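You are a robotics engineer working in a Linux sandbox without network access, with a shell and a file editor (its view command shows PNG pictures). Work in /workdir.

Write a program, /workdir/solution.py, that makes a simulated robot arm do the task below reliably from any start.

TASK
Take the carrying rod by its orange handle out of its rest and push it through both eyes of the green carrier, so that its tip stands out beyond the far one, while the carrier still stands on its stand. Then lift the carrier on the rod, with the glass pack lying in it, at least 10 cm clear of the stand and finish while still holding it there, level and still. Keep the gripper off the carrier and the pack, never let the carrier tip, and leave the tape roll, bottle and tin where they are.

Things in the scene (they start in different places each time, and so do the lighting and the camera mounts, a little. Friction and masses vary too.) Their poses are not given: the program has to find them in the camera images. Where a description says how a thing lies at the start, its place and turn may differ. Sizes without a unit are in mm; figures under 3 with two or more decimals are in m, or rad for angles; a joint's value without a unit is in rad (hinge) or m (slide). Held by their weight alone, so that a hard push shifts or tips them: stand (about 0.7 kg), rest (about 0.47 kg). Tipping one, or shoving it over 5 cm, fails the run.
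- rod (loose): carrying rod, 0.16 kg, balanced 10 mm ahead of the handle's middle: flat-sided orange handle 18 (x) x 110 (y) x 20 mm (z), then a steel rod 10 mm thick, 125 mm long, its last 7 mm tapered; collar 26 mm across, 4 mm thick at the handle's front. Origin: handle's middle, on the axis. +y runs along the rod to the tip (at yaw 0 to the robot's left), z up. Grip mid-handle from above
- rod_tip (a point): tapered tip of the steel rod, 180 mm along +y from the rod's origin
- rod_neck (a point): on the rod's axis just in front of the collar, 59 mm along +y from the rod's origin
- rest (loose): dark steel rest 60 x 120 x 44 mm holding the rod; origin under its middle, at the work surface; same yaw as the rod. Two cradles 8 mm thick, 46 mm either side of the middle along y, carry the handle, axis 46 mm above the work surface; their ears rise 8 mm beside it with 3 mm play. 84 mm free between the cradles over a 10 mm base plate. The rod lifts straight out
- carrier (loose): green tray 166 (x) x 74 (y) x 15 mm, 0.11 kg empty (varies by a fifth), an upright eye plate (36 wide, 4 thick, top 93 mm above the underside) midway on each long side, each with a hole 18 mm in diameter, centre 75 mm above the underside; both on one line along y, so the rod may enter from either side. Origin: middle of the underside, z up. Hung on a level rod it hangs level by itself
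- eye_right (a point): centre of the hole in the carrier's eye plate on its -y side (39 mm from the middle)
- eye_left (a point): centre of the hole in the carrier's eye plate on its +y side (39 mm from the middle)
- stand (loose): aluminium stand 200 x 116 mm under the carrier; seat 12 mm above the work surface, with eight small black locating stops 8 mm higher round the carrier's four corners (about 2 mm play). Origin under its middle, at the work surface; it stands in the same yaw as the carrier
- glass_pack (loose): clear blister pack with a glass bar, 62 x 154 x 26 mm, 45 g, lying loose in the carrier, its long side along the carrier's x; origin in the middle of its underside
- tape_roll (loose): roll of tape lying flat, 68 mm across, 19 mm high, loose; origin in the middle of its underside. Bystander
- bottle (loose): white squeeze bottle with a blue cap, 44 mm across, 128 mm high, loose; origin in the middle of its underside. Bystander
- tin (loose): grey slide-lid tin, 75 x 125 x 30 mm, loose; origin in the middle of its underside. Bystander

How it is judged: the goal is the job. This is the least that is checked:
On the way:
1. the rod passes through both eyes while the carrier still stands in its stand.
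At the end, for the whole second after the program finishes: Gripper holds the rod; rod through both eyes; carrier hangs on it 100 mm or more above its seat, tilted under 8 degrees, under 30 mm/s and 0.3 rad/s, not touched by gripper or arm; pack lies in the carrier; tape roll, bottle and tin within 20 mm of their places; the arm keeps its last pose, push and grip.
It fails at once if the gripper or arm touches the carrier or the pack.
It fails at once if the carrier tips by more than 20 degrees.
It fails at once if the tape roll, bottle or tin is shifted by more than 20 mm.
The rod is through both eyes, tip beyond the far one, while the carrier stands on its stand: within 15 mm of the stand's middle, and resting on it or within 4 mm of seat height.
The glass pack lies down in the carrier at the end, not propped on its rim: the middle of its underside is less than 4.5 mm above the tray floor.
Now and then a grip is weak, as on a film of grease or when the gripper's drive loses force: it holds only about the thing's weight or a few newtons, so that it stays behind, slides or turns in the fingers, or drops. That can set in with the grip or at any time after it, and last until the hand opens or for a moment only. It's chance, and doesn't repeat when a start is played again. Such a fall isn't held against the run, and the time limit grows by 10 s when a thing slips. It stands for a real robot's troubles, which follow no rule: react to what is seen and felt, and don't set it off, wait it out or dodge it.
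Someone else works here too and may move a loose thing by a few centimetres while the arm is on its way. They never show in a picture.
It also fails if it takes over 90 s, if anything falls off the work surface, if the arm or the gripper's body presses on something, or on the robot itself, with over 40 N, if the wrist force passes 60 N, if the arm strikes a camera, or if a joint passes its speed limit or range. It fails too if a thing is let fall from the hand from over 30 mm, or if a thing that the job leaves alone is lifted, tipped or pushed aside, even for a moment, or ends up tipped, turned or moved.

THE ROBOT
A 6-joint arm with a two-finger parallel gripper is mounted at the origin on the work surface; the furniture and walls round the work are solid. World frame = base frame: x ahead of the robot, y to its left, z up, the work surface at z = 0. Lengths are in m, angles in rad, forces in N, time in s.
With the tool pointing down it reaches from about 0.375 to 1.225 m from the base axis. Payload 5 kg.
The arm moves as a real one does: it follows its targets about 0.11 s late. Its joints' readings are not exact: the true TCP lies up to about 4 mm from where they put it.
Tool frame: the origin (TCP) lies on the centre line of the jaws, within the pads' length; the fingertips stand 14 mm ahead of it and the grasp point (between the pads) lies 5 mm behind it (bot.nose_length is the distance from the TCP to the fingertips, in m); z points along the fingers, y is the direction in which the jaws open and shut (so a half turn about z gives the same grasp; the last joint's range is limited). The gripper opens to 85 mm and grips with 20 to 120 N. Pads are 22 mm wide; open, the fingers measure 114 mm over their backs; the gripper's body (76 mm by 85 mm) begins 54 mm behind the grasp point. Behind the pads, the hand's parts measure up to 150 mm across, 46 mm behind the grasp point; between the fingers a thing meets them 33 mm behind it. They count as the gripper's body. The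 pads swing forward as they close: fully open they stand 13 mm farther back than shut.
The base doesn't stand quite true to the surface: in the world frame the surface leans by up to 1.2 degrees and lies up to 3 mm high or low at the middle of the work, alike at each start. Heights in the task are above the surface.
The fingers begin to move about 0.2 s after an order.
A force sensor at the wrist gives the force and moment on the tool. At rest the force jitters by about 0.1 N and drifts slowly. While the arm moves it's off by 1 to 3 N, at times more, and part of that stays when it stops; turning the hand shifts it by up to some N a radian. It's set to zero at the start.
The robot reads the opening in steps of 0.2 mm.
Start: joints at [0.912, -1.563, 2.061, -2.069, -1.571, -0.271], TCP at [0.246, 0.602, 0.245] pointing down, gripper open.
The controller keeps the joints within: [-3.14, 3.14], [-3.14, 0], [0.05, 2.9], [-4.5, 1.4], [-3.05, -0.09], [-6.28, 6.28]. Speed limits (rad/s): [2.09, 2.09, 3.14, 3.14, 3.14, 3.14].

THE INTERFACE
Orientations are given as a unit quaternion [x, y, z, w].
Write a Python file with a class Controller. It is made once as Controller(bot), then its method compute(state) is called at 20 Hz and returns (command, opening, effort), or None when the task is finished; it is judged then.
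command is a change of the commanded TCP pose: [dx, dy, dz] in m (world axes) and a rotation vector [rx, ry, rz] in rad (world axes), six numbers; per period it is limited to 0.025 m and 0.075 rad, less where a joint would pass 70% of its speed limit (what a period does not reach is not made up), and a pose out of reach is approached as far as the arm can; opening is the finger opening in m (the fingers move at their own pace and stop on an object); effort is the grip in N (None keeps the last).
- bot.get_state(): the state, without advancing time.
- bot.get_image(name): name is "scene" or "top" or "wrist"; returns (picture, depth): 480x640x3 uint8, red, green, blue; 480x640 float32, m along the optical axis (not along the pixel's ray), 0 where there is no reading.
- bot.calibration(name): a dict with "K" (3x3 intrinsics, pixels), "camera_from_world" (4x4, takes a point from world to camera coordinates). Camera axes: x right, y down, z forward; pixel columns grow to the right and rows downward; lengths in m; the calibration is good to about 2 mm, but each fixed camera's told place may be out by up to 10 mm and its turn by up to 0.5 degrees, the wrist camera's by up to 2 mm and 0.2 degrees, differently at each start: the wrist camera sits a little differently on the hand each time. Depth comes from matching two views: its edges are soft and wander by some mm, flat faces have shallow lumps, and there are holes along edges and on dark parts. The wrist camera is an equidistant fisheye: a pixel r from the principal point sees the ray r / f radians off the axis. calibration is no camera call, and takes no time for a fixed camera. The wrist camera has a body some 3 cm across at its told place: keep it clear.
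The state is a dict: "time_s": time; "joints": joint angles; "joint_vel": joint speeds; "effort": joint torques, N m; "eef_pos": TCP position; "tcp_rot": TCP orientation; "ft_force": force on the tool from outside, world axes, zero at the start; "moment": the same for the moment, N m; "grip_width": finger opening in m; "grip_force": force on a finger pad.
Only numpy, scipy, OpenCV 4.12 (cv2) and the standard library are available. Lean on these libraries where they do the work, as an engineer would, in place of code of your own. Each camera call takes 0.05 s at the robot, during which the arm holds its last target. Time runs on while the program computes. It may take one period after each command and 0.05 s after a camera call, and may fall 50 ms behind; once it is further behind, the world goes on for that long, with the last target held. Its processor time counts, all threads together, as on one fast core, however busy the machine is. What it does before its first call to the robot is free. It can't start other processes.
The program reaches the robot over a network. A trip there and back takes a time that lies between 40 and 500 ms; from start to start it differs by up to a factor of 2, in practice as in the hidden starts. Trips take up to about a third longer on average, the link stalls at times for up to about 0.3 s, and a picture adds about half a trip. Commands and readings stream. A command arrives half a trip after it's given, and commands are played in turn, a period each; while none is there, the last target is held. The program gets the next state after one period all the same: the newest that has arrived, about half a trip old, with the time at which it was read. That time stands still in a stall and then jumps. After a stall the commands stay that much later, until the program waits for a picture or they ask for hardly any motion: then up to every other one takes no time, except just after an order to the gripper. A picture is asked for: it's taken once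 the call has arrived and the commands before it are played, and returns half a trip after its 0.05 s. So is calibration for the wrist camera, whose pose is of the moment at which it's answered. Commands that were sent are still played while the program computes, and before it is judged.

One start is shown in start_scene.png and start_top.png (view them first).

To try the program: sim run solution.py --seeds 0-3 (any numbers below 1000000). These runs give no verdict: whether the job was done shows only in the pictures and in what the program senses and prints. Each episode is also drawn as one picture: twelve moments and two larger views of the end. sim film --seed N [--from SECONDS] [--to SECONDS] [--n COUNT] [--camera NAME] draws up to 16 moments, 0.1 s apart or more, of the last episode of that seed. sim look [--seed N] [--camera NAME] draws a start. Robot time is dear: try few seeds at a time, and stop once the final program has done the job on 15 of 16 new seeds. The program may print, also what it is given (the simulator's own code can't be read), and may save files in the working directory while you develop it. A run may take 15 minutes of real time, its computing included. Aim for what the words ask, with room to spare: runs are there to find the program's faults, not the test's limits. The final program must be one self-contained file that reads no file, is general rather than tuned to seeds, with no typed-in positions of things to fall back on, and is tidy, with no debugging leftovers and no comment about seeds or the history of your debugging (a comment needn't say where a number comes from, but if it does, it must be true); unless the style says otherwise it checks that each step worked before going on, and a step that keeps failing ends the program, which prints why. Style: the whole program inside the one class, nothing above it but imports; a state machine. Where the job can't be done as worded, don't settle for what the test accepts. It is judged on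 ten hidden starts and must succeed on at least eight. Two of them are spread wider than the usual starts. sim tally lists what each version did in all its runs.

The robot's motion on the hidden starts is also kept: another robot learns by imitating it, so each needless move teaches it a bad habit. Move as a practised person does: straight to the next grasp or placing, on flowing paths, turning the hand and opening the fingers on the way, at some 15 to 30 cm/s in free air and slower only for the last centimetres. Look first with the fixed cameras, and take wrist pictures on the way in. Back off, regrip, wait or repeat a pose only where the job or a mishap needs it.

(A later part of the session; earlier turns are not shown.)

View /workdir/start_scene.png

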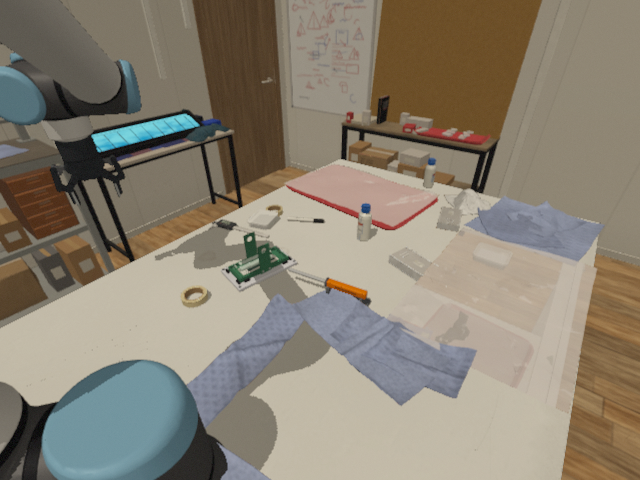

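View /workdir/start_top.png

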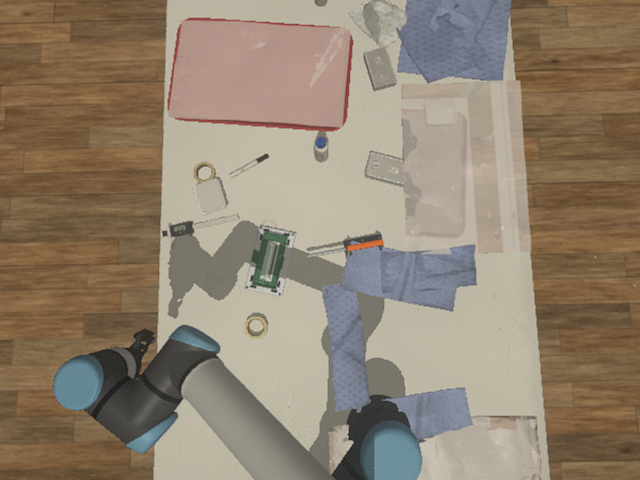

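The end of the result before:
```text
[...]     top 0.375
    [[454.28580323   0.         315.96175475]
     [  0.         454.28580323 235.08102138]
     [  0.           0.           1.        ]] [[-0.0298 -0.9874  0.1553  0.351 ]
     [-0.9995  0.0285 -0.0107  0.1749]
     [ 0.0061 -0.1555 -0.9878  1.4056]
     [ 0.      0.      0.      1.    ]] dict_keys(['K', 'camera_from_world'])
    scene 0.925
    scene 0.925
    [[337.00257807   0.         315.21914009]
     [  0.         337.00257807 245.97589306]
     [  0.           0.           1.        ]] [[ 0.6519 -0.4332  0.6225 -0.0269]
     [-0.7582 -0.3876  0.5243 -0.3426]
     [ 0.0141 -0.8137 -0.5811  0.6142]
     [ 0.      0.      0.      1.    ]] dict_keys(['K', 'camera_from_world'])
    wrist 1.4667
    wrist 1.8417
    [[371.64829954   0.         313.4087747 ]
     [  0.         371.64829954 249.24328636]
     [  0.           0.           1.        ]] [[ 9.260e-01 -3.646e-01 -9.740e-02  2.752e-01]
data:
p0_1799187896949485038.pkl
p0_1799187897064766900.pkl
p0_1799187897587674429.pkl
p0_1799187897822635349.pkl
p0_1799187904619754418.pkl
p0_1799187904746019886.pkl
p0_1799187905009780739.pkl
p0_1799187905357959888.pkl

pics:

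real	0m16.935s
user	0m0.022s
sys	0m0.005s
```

```bash
cd /workdir; tail -5 log0; cat > v.py <<'E'
import pickle,glob,cv2,numpy as np
D=[pickle.load(open(f,'rb')) for f in sorted(glob.glob('data/p0*'))]
def grid(L,c): 
    while len(L)%c: L.append(L[0]*0)
    return np.vstack([np.hstack(L[i:i+c]) for i in range(0,len(L),c)])
cv2.imwrite('a.png',grid([d['top'][0][:,100:560,::-1] for d in D],4))
cv2.imwrite('b.png',grid([d['scene'][0][120:400,100:560,::-1] for d in D],4))
def dv(z,a,b): return cv2.applyColorMap(np.clip((z-a)/(b-a)*255,0,255).astype(np.uint8),cv2.COLORMAP_TURBO)*(z>0)[...,None].astype(np.uint8)
cv2.imwrite('c.png',grid([D[0]['wrist'][0][...,::-1],dv(D[0]['wrist'][1],0,.6),dv(D[0]['top'][1],1.2,1.55),dv(D[0]['scene'][1],.5,1.5)],2))
E
python3 v.py
```

View /workdir/a.png

View /workdir/b.png

View /workdir/c.png

```text
     [  0.           0.           1.        ]] [[ 9.260e-01 -3.646e-01 -9.740e-02  2.752e-01]
     [-3.774e-01 -8.944e-01 -2.400e-01  6.602e-01]
     [ 4.000e-04  2.590e-01 -9.659e-01  3.734e-01]
     [ 0.000e+00  0.000e+00  0.000e+00  1.000e+00]] dict_keys(['K', 'camera_from_world'])
8 run
```

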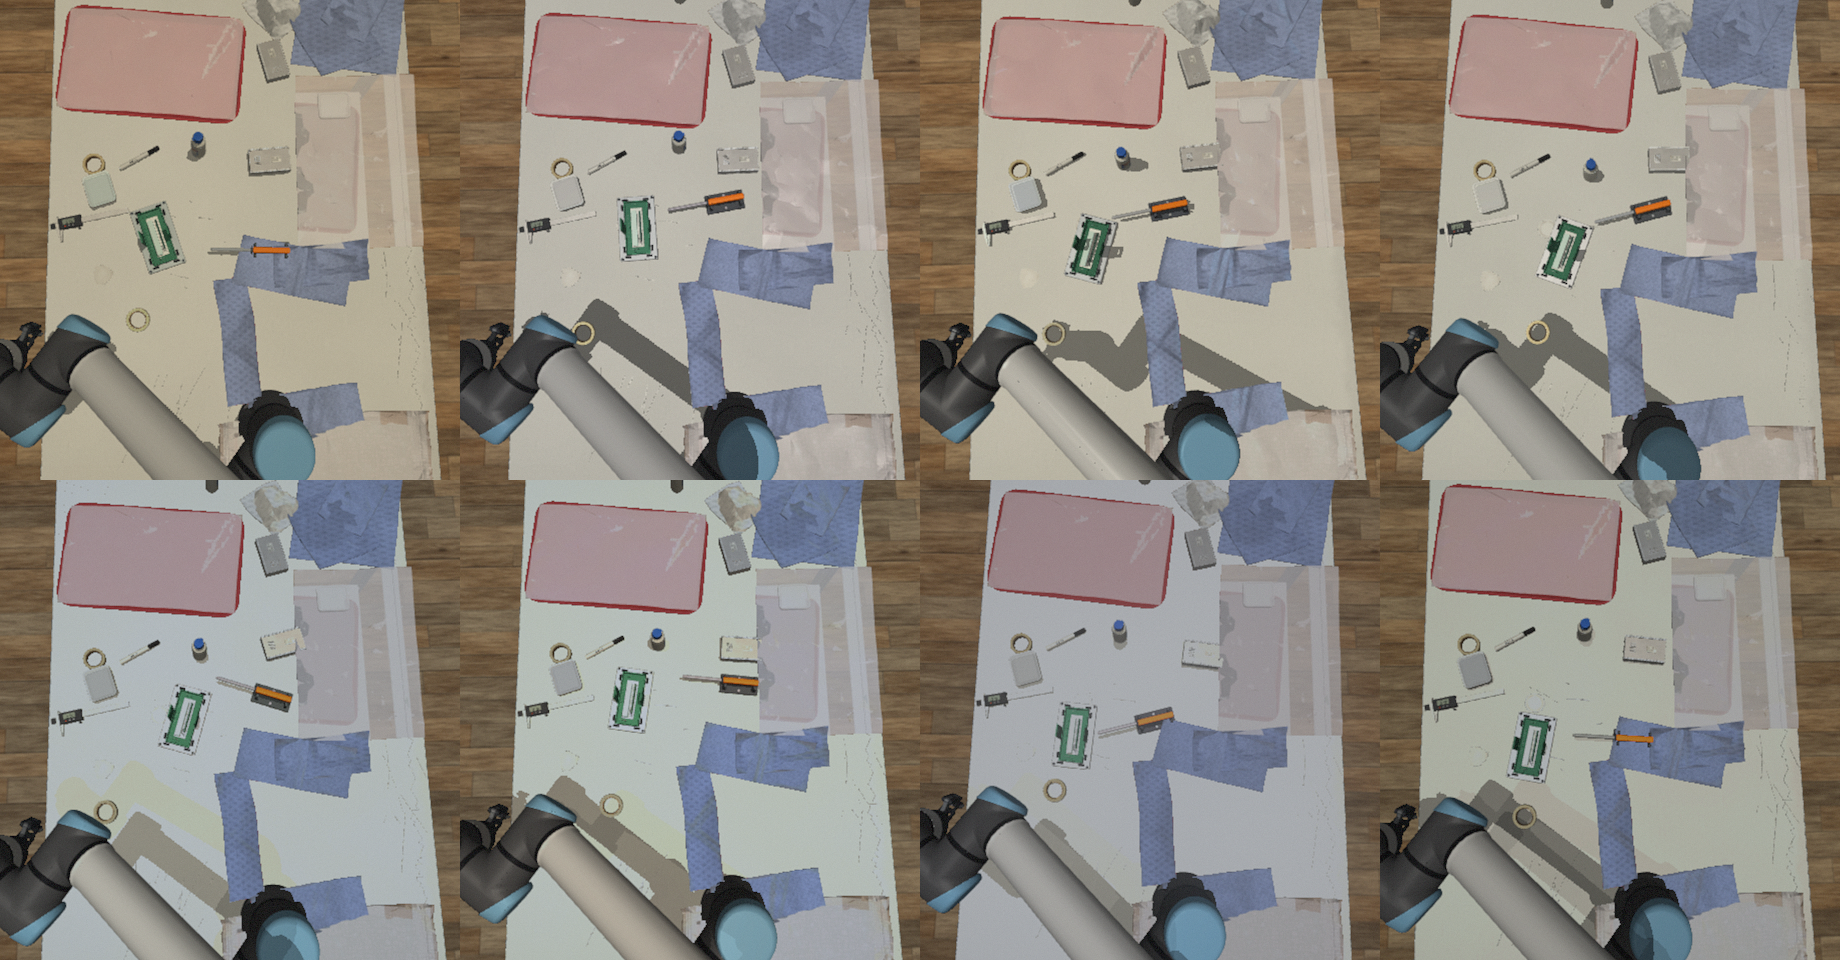

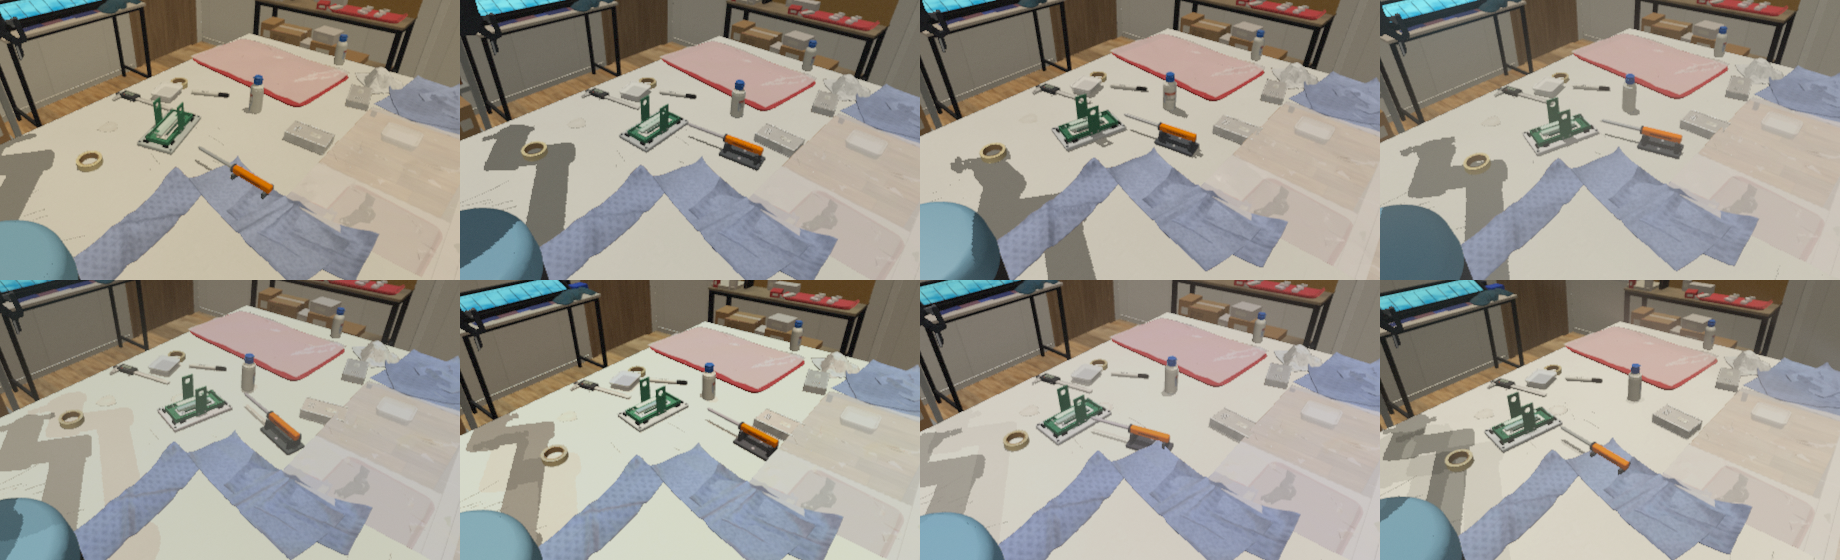

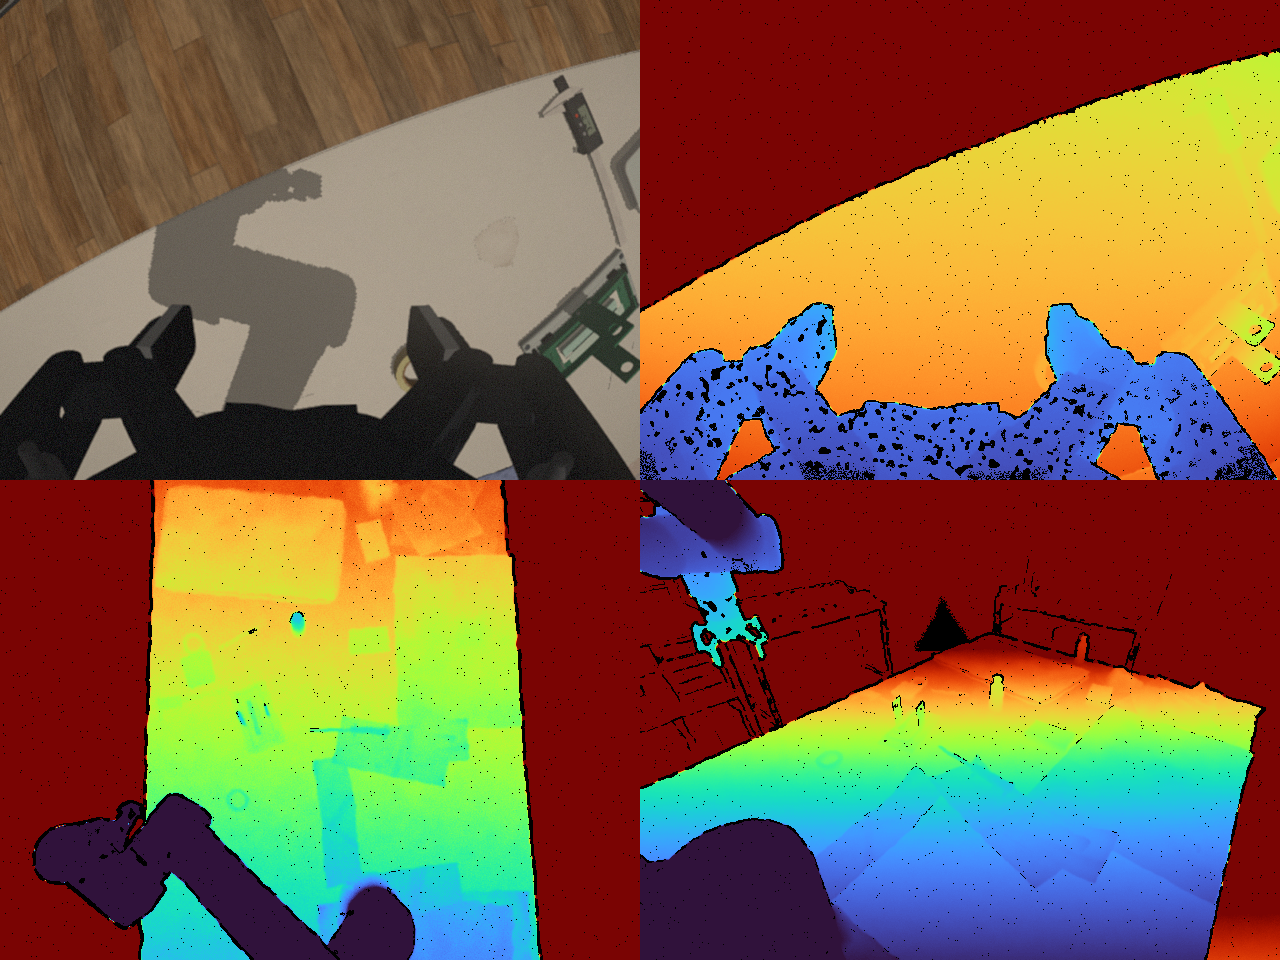

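```bash
cd /workdir; cat > v2.py <<'E'
from v import *
L=[]
for d in D:
    im,z=d['top']; K=d['topc']['K']; T=np.linalg.inv(d['topc']['camera_from_world'])
    v,u=np.mgrid[:480,:640]
    P=np.stack([(u-K[0,2])/K[0,0]*z,(v-K[1,2])/K[1,1]*z,z],-1)@T[:3,:3].T+T[:3,3]
    h=cv2.cvtColor(im,cv2.COLOR_RGB2HSV)
    ok=(z>0)&(P[...,2]>-.03)&(P[...,2]<.15)
    for nm,m in (('or',(h[...,0]>7)&(h[...,0]<24)&(h[...,1]>140)&(h[...,2]>70)),('gr',(h[...,0]>50)&(h[...,0]<95)&(h[...,1]>70)&(h[...,2]>25))):
        m=m&ok
        n,lab,s,c=cv2.connectedComponentsWithStats(cv2.dilate(m.astype(np.uint8),np.ones((3,3))))
        i=1+s[1:,4].argmax(); mm=(lab==i)&m; p=P[mm]
        print(nm,sorted(s[1:,4])[::-1][:3],np.median(h[mm],0),np.median(p[:,2]).round(4),[np.round(x,1) for x in cv2.minAreaRect((p[:,:2]*1000).astype(np.float32))])
    L.append(cv2.resize(im[170:310,220:420,::-1],None,fx=3,fy=3,interpolation=cv2.INTER_CUBIC))
cv2.imwrite('a.png',grid(L[:6],3))
E
python3 v2.py
cat > probe1.py <<'E'
import numpy as np, pickle, time, cv2
from scipy.spatial.transform import Rotation as Ro
class Controller:
    def __init__(s, bot):
        s.bot=bot; s.g=s.run(); s.d=[]
    def compute(s, st):
        s.st=st
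        return next(s.g,None)
    def move(s,p,R,T):
        p0,R0=s.p,s.R; rv=(R*R0.inv()).as_rotvec(); n=int(T*20); a=0
        for i in range(1,n+1):
            t=i/n; b=t**3*(10-15*t+6*t*t)
            yield np.r_[(p-p0)*(b-a),rv*(b-a)],s.o,100
            a=b
        s.p,s.R=p,R
        for i in range(6): yield np.zeros(6),s.o,100
    def snap(s,tag):
        im=s.bot.get_image('wrist'); c=s.bot.calibration('wrist'); st=s.bot.get_state()
        print(tag,st['time_s'],(st['eef_pos']-s.p).round(5),(Ro.from_quat(st['tcp_rot'])*s.R.inv()).as_rotvec().round(5),st['ft_force'].round(2))
        s.d.append(dict(tag=tag,im=im,c=c,st=st))
    def run(s):
        s.p=s.st['eef_pos'];s.R=Ro.from_quat(s.st['tcp_rot']); s.o=.06
        im,z=s.bot.get_image('top'); c=s.bot.calibration('top');K=c['K']; T=np.linalg.inv(c['camera_from_world'])
        v,u=np.mgrid[:480,:640]
        P=np.stack([(u-K[0,2])/K[0,0]*z,(v-K[1,2])/K[1,1]*z,z],-1)@T[:3,:3].T+T[:3,3]
        h=cv2.cvtColor(im,cv2.COLOR_RGB2HSV)
        ok=(z>0)&(P[...,2]>-.03)&(P[...,2]<.15); o=[]
        for m in ((h[...,0]>7)&(h[...,0]<24)&(h[...,1]>140)&(h[...,2]>70),(h[...,0]>50)&(h[...,0]<95)&(h[...,1]>70)&(h[...,2]>25)):
            m=m&ok
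            n,lab,S,c=cv2.connectedComponentsWithStats(cv2.dilate(m.astype(np.uint8),np.ones((3,3))))
            p=P[(lab==1+S[1:,4].argmax())&m]; o.append((p.mean(0),np.linalg.eigh(np.cov(p[:,:2].T))[1]))
        def hand(a):
            a=a*np.sign(a[1]); return Ro.from_euler('z',np.arctan2(a[1],a[0]))*Ro.from_euler('y',-np.radians(30))*Ro.from_euler('x',np.pi), np.r_[a,0]
        R,a=hand(o[0][1][:,1]); p=np.r_[o[0][0][:2],.046]+a*.008
        yield from s.move(p+[0,0,.15],R,4); s.snap('high')
        yield from s.move(p+[0,0,.07],R,1); s.snap('low')
        R,a=hand(o[1][1][:,0]); p=np.r_[o[1][0][:2],.087]
        yield from s.move(p-a*.24+[0,0,.03],R,1.5); s.snap('pre_hi')
        yield from s.move(p-a*.235,R,.7); s.snap('pre')
        yield from s.move(p-a*.11,R,1.5); s.snap('in')
        pickle.dump(s.d,open('/workdir/data/p1_%d.pkl'%time.time_ns(),'wb'))
E
sim run probe1.py --seeds 0-2; ls pics
cat > v3.py <<'E'
from v import *
D=[pickle.load(open(f,'rb')) for f in sorted(glob.glob('data/p1*'))]
cv2.imwrite('a.png',grid([d[i]['im'][0][...,::-1] for i in (1,3,4) for d in D],3))
cv2.imwrite('b.png',grid([D[0][i]['im'][0][...,::-1] for i in (0,2,4)]+[dv(D[0][i]['im'][1],.1,.35) for i in (1,2,4)],3))
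E
python3 v3.py
```

View /workdir/a.png

View /workdir/b.png

```text
or [np.int32(300)] [ 13. 217. 200.] 0.0538 [array([494. ,  -1.7]), array([108.3,  18.2]), np.float64(86.7)]
gr [np.int32(1239), np.int32(9), np.int32(9)] [ 69. 106.  99.] 0.014 [array([545.1, 341. ]), array([169.5,  85.1]), np.float64(17.4)]
or [np.int32(333)] [ 12. 205. 217.] 0.058 [array([670.6,   2.1]), array([ 27.7, 115.2]), np.float64(9.4)]
gr [np.int32(1078), np.int32(18), np.int32(12)] [ 74. 108. 110.] 0.017 [array([589.4, 278.1]), array([168.4,  81.4]), np.float64(1.5)]
or [np.int32(326)] [ 13. 219. 206.] 0.0643 [array([653.9,  56.5]), array([ 29.2, 113.1]), np.float64(9.7)]
gr [np.int32(1179)] [ 72. 109.  90.] 0.0275 [array([535. , 303.2]), array([ 84.7, 164.9]), np.float64(74.4)]
or [np.int32(341)] [ 13. 214. 211.] 0.0638 [array([666. ,  -0.8]), array([ 23.8, 117.3]), np.float64(15.5)]
gr [np.int32(1212), np.int32(9)] [ 72. 109.  96.] 0.0254 [array([536.8, 268.3]), array([ 82.8, 164.3]), np.float64(69.9)]
or [np.int32(334)] [ 16.  202.5 177.5] 0.0444 [array([641.4, -24.9]), array([108.8,  29.1]), np.float64(72.5)]
gr [np.int32(1202), np.int32(18), np.int32(9)] [ 72. 108. 118.] 0.006 [array([580.4, 246.8]), array([ 83.7, 168.6]), np.float64(73.4)]
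or [np.int32(307)] [ 16. 201. 182.] 0.0481 [array([673.8, -45.8]), array([108.7,  32.2]), np.float64(82.1)]
gr [np.int32(1117), np.int32(9), np.int32(9)] [ 71. 109. 119.] 0.0069 [array([630.3, 296.5]), array([ 84.7, 167. ]), np.float64(82.8)]
or [np.int32(282)] [ 17. 155. 169.] 0.0526 [array([546.7,  88. ]), array([ 15.9, 110.7]), np.float64(15.7)]
gr [np.int32(978), np.int32(39)] [ 75.  88. 119.] 0.0124 [array([494.2, 336.6]), array([ 75.6, 163.8]), np.float64(85.4)]
or [np.int32(306)] [ 16. 204. 172.] 0.0561 [array([485.4,  25. ]), array([106.5,  19.8]), np.float64(85.0)]
gr [np.int32(1278), np.int32(9), np.int32(9)] [ 74. 110.  92.] 0.0173 [array([467.5, 329.6]), array([ 83.6, 164. ]), np.float64(77.9)]
seed 0: ran (17.34 s)
  peaks (forces smoothed over 0.04 s; joint_speed as a share of its limit): {'wrist_N': 2.71, 'joint_speed': 0.37}
  printed:
    high 5.8083 [ 0. -0.  0.] [ 0.e+00  1.e-05 -1.e-05] [-0.39  0.23  0.06]
    low 8.2167 [0.e+00 0.e+00 1.e-05] [ 1.e-05  0.e+00 -2.e-05] [-0.22 -0.06  0.27]
    pre_hi 11.0167 [-0.e+00  2.e-05  1.e-05] [ 2.e-05  0.e+00 -0.e+00] [ 0.01 -0.01  0.22]
    pre 13.1 [0.e+00 1.e-05 1.e-05] [ 1.e-05 -0.e+00  1.e-05] [-0.16  0.17  0.23]
    in 15.85 [ 0. -0.  0.] [-1.e-05 -0.e+00 -1.e-05] [-0.21 -0.02  0.41]
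seed 1: ran (15.0 s)
  peaks (forces smoothed over 0.04 s; joint_speed as a share of its limit): {'wrist_N': 1.27, 'joint_speed': 0.43}
  printed:
    high 5.1833 [ 0. -0.  0.] [ 1.e-05 -1.e-05 -0.e+00] [ 0.02  0.14 -0.06]
    low 7.1 [-0. -0.  0.] [-1.e-05 -0.e+00  0.e+00] [ 0.32  0.07 -0.11]
    pre_hi 9.5083 [ 1.e-05 -0.e+00  1.e-05] [ 0.e+00 -2.e-05 -0.e+00] [ 0.14  0.11 -0.2 ]
    pre 11.2 [-0.  0. -0.] [ 2.e-05  1.e-05 -1.e-05] [ 0.42  0.23 -0.1 ]
    in 13.6 [ 1.e-05 -1.e-05  0.e+00] [-1.e-05 -1.e-05 -1.e-05] [0.27 0.09 0.04]
seed 2: ran (16.96 s)
  peaks (forces smoothed over 0.04 s; joint_speed as a share of its limit): {'wrist_N': 1.53, 'joint_speed': 0.35}
  printed:
    high 5.7333 [ 1.e-05 -0.e+00  1.e-05] [ 1.e-05  1.e-05 -1.e-05] [0.15 0.05 0.03]
    low 7.9333 [ 0.e+00 -0.e+00  1.e-05] [ 1.e-05  1.e-05 -1.e-05] [-0.21 -0.03  0.19]
    pre_hi 10.7417 [1.e-05 0.e+00 0.e+00] [2.e-05 1.e-05 0.e+00] [-0.03 -0.04 -0.21]
    pre 12.6167 [ 1.e-05 -0.e+00  1.e-05] [ 1.e-05  1.e-05 -2.e-05] [ 0.22 -0.01  0.16]
    in 15.4083 [-0.  0. -0.] [1.e-05 2.e-05 1.e-05] [ 0.07 -0.07  0.04]
seed 0 drawn, picture: /workdir/pics/film_11_0.png
seed 1 drawn, picture: /workdir/pics/film_11_1.png
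seed 2 drawn, picture: /workdir/pics/film_11_2.png
3 run
film_11_0.png
film_11_1.png
film_11_2.png
```

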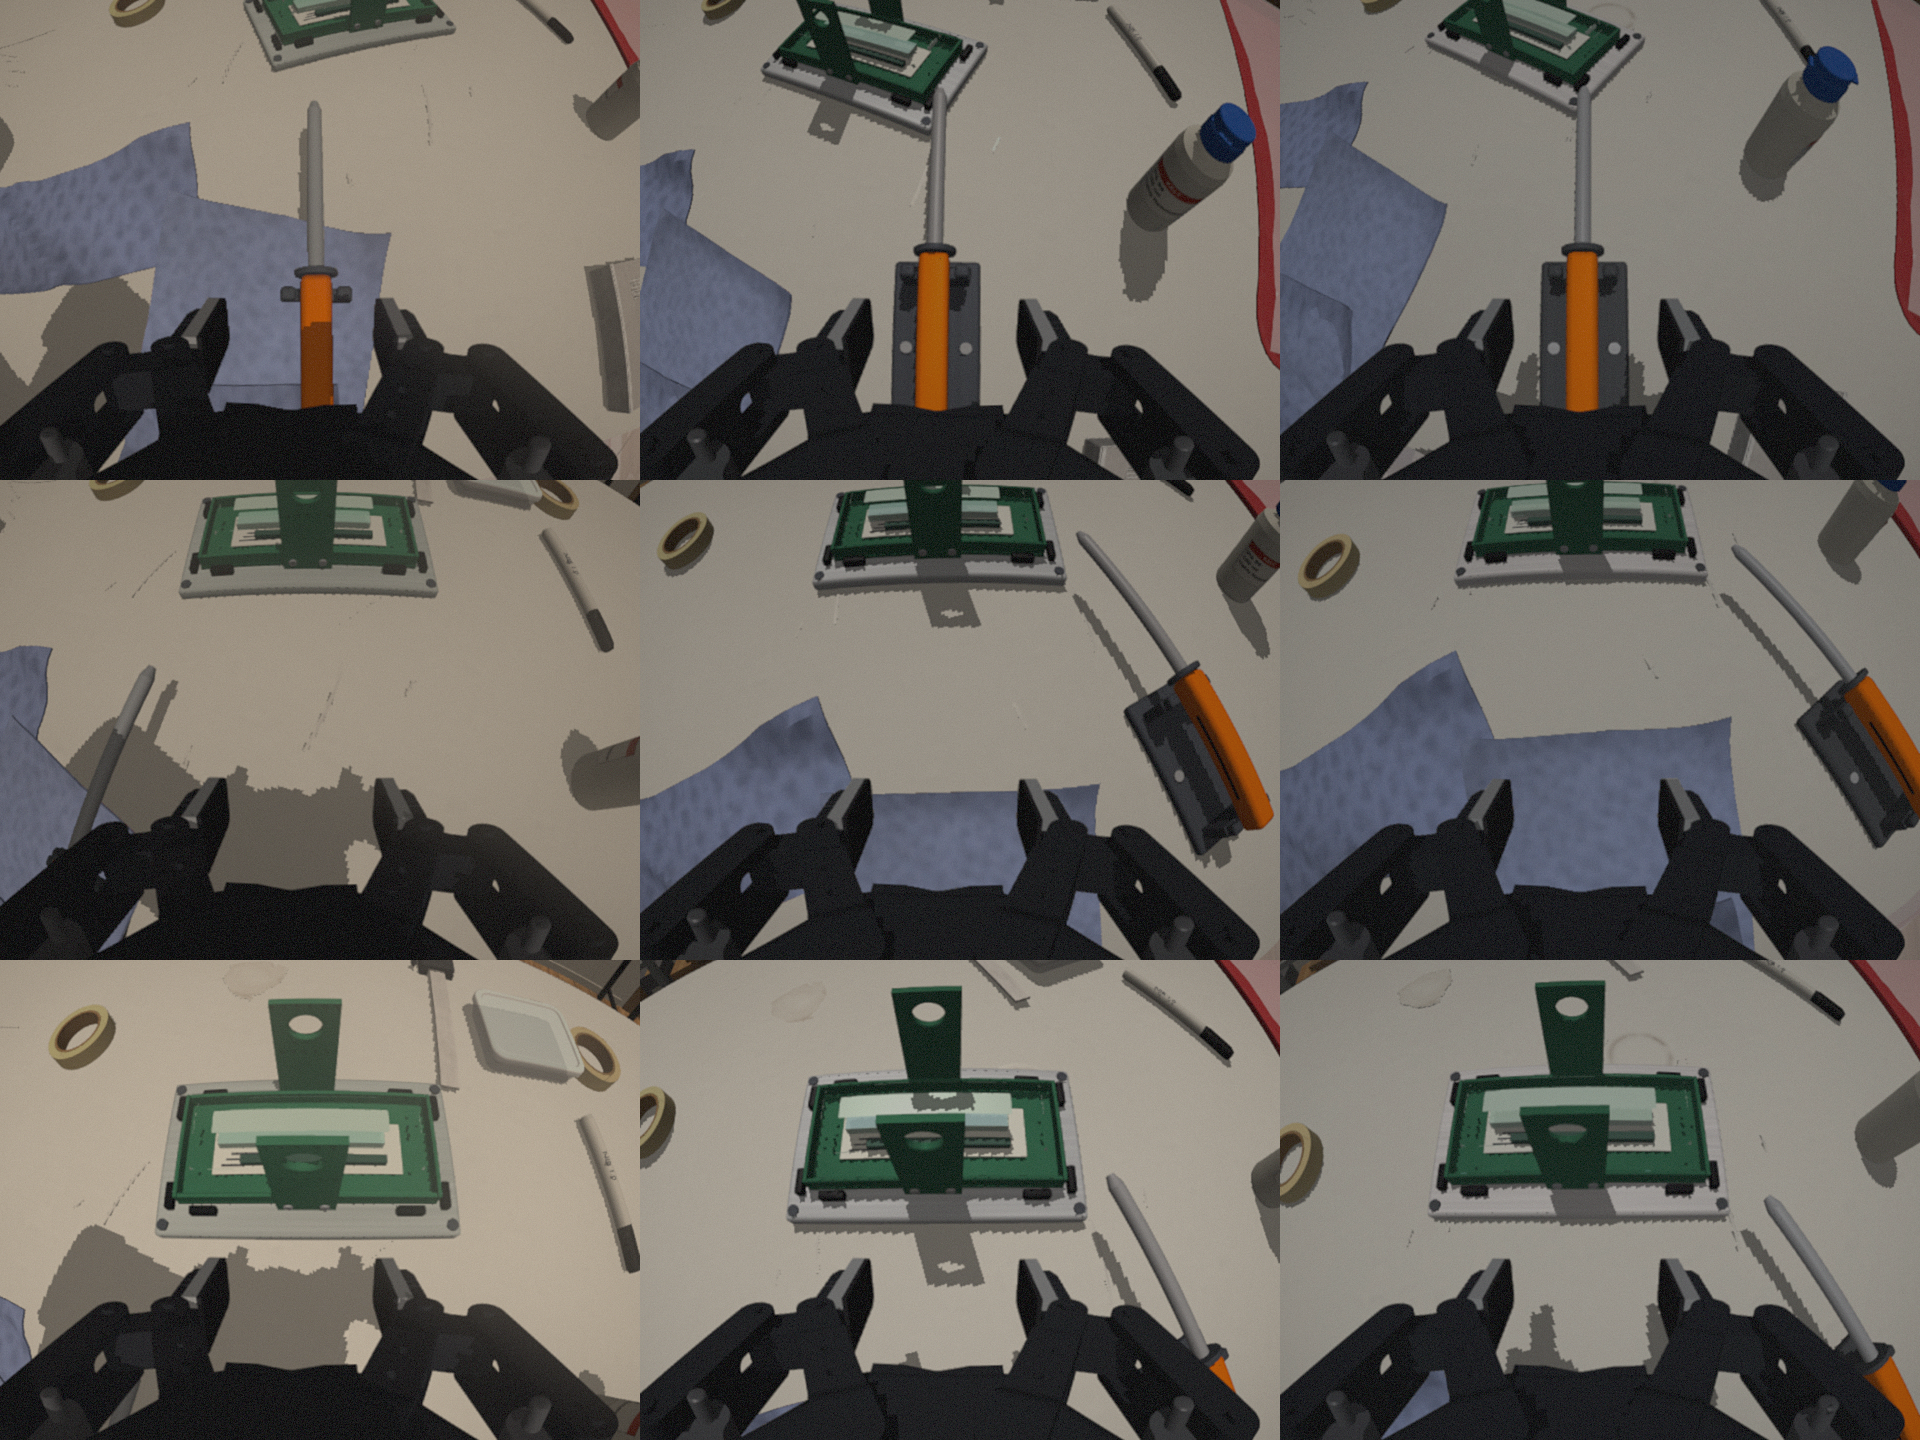

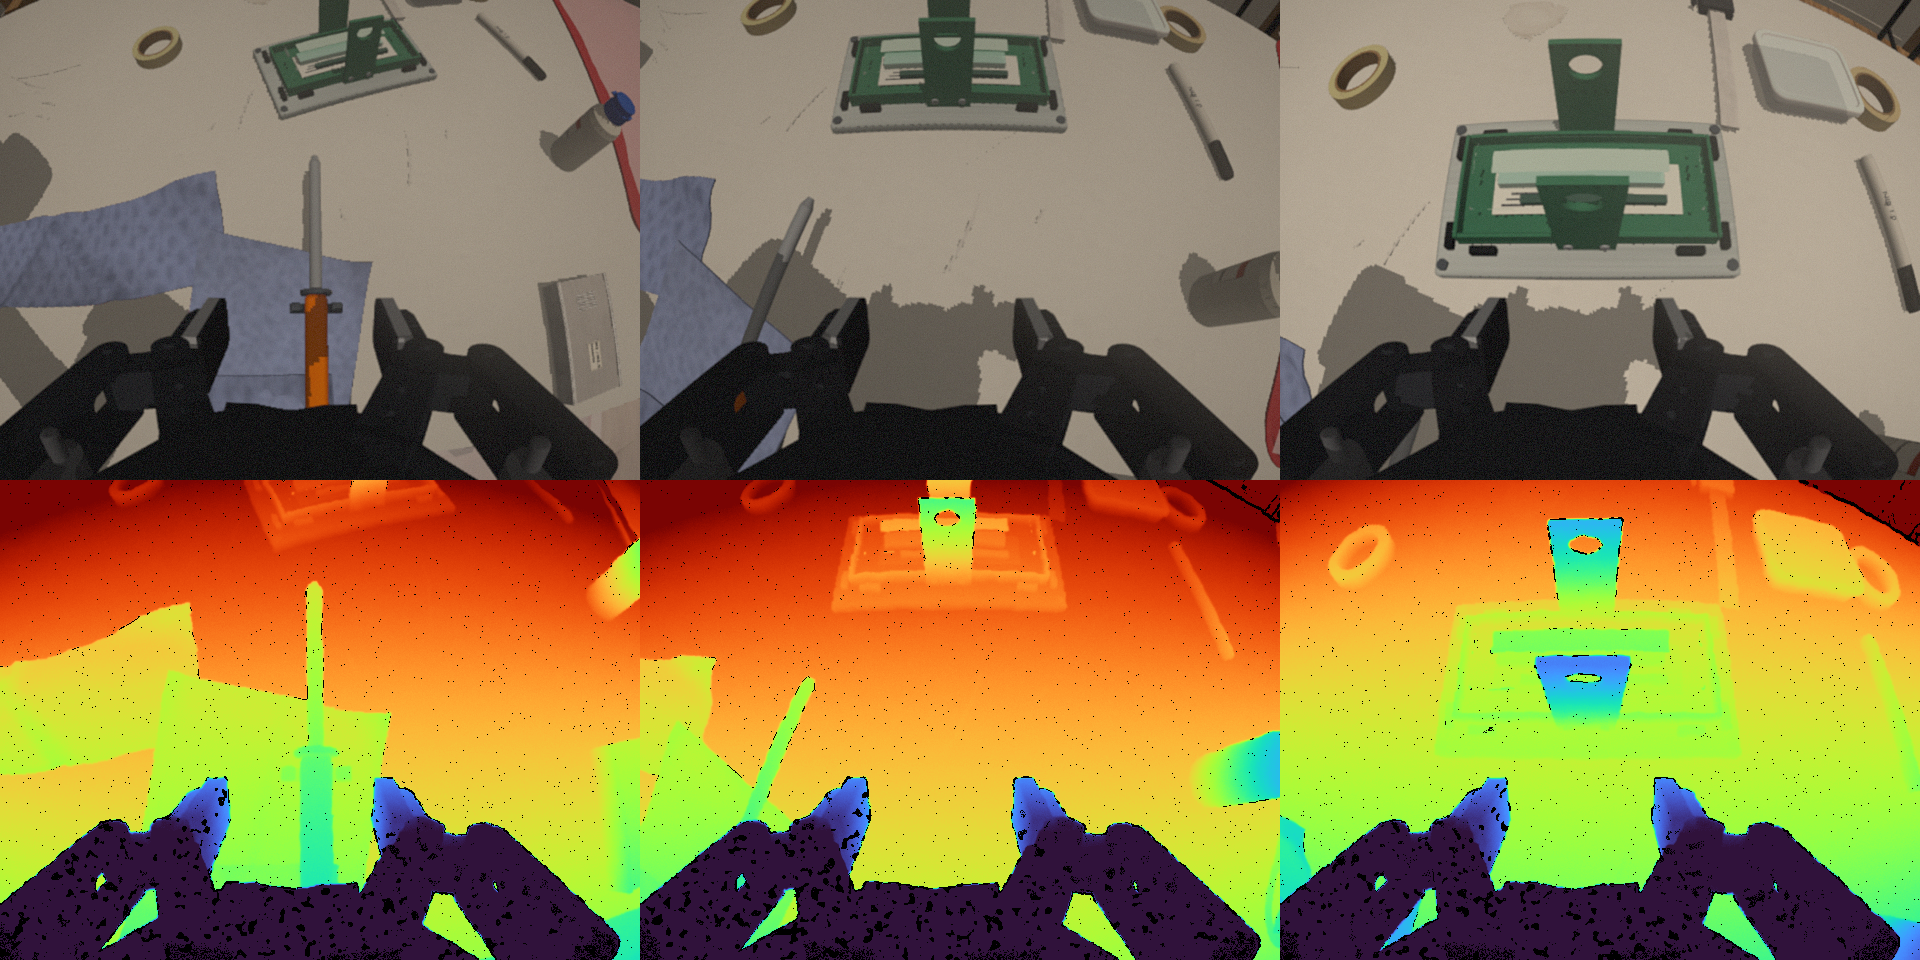

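```bash
cd /workdir; cat > u.py <<'E'
import pickle,glob,cv2,numpy as np
from scipy.spatial.transform import Rotation as Ro
np.set_printoptions(suppress=True,linewidth=200,precision=4)
def grid(L,c): 
    while len(L)%c: L.append(L[0]*0)
    return np.vstack([np.hstack(L[i:i+c]) for i in range(0,len(L),c)])
def dv(z,a,b): return cv2.applyColorMap(np.clip((z-a)/(b-a)*255,0,255).astype(np.uint8),cv2.COLORMAP_TURBO)
def cloud(e):
    K=e['c']['K'];T=np.linalg.inv(e['c']['camera_from_world']);z=e['im'][1]
    v,u=np.mgrid[:480,:640];x=(u-K[0,2])/K[0,0];y=(v-K[1,2])/K[1,1];r=np.hypot(x,y);s=np.tan(r)/r
    return np.stack([x*s*z,y*s*z,z],-1)@T[:3,:3].T+T[:3,3]
def scat(sets,lo,hi,s=5000):
    W=((np.array(hi)-lo)*s).astype(int);im=np.full((W[1],W[0],3),255,np.uint8)
    for k in range(0,max(W),s//100): im[W[1]-1-k if k<W[1] else 0]=220; im[:,min(k,W[0]-1)]=220
    for p,c in zip(sets,[(0,0,255),(0,160,0),(255,0,0),(0,0,0),(200,0,200)]):
        q=((p-lo)*s).astype(int);q=q[((q>=0)&(q<W)).all(1)];im[W[1]-1-q[:,1],q[:,0]]=c
    return im
E
cat > v4.py <<'E'
from u import *
D=[pickle.load(open(f,'rb')) for f in sorted(glob.glob('data/p1*'))]
L=[];M=[]
for d in D:
    S=[]
    e=d[4];R=Ro.from_quat(e['st']['tcp_rot']).as_matrix();a=R[:,0]*[1,1,0];a/=np.linalg.norm(a);o=e['st']['eef_pos']*[1,1,0]+a*.11;F=np.c_[np.cross(a,[0,0,1]),a,[0,0,1]]
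    for e in d:
        P=cloud(e);m=(abs(P[...,2])<.012)&(e['im'][1]>0);p=P[m]
        w=np.ones(len(p),bool)
        for t in (.005,.003,.002,.0015):
            c=np.linalg.lstsq(np.c_[p[w,:2]-[.55,.2],np.ones(w.sum())],p[w,2],rcond=None)[0];r=p[:,2]-(p[:,:2]-[.55,.2])@c[:2]-c[2];w=abs(r)<t
        print(e['tag'],c*1000,r[w].std()*1000)
        if e['tag']=='pre_hi': M.append(dv(P[...,2]-(P[...,:2]-[.55,.2])@c[:2]-c[2],-.003,.003))
        h=cv2.cvtColor(e['im'][0],cv2.COLOR_RGB2HSV);g=(h[...,0]>50)&(h[...,0]<95)&(h[...,1]>70)&(h[...,2]>20)&(e['im'][1]>.1)
        S.append((P[g]-o)@F)
    S=[S[4],S[2],S[3],S[0]]
    L.append(np.hstack([scat([s[:,1:] for s in S],[-.06,0],[.06,.12],4000),scat([s[s[:,1]<-.025][:,[0,2]] for s in S],[-.1,0],[.1,.12],4000),scat([s[s[:,2]>.04][:,:2] for s in S],[-.04,-.06],[.04,.06],4000)]))
cv2.imwrite('a.png',np.vstack(L));cv2.imwrite('b.png',np.vstack([np.hstack(M),np.hstack([cv2.resize(d[2]['im'][0][:160,160:480,::-1],None,fx=3,fy=3,interpolation=cv2.INTER_CUBIC) for d in D[:2]])]))
E
python3 v4.py
```

View /workdir/a.png

View /workdir/b.png

```text
high [ 5.8485 -9.4479 -1.5274] 0.6503239622961388
low [ 5.8508 -9.3046 -1.4282] 0.6066270013881699
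pre_hi [ 4.3217 -9.1491 -2.2437] 0.6129002525207906
pre [ 4.2099 -9.1447 -2.2374] 0.6011224385359519
in [ 3.3041 -9.7093 -2.8114] 0.6035922321061071
high [ 5.4564 -8.2642 -3.4788] 0.6535019895186773
low [ 5.4107 -8.3415 -3.2677] 0.6103077395007498
pre_hi [ 6.1106 -9.179  -2.9024] 0.6095091891107686
pre [ 6.0804 -9.2222 -2.8158] 0.596725318616156
in [ 4.3629 -9.983  -3.7618] 0.6033327081678841
high [ 3.4219 -9.2233 -0.021 ] 0.6513467765412102
low [ 3.4034 -9.2715 -0.3339] 0.6111946385584099
pre_hi [ 3.9646 -9.0004 -0.2449] 0.6073169035112962
pre [ 3.9133 -9.145  -0.3461] 0.5915483035595233
in [ 2.0825 -9.7557 -1.216 ] 0.6013674119056184
```

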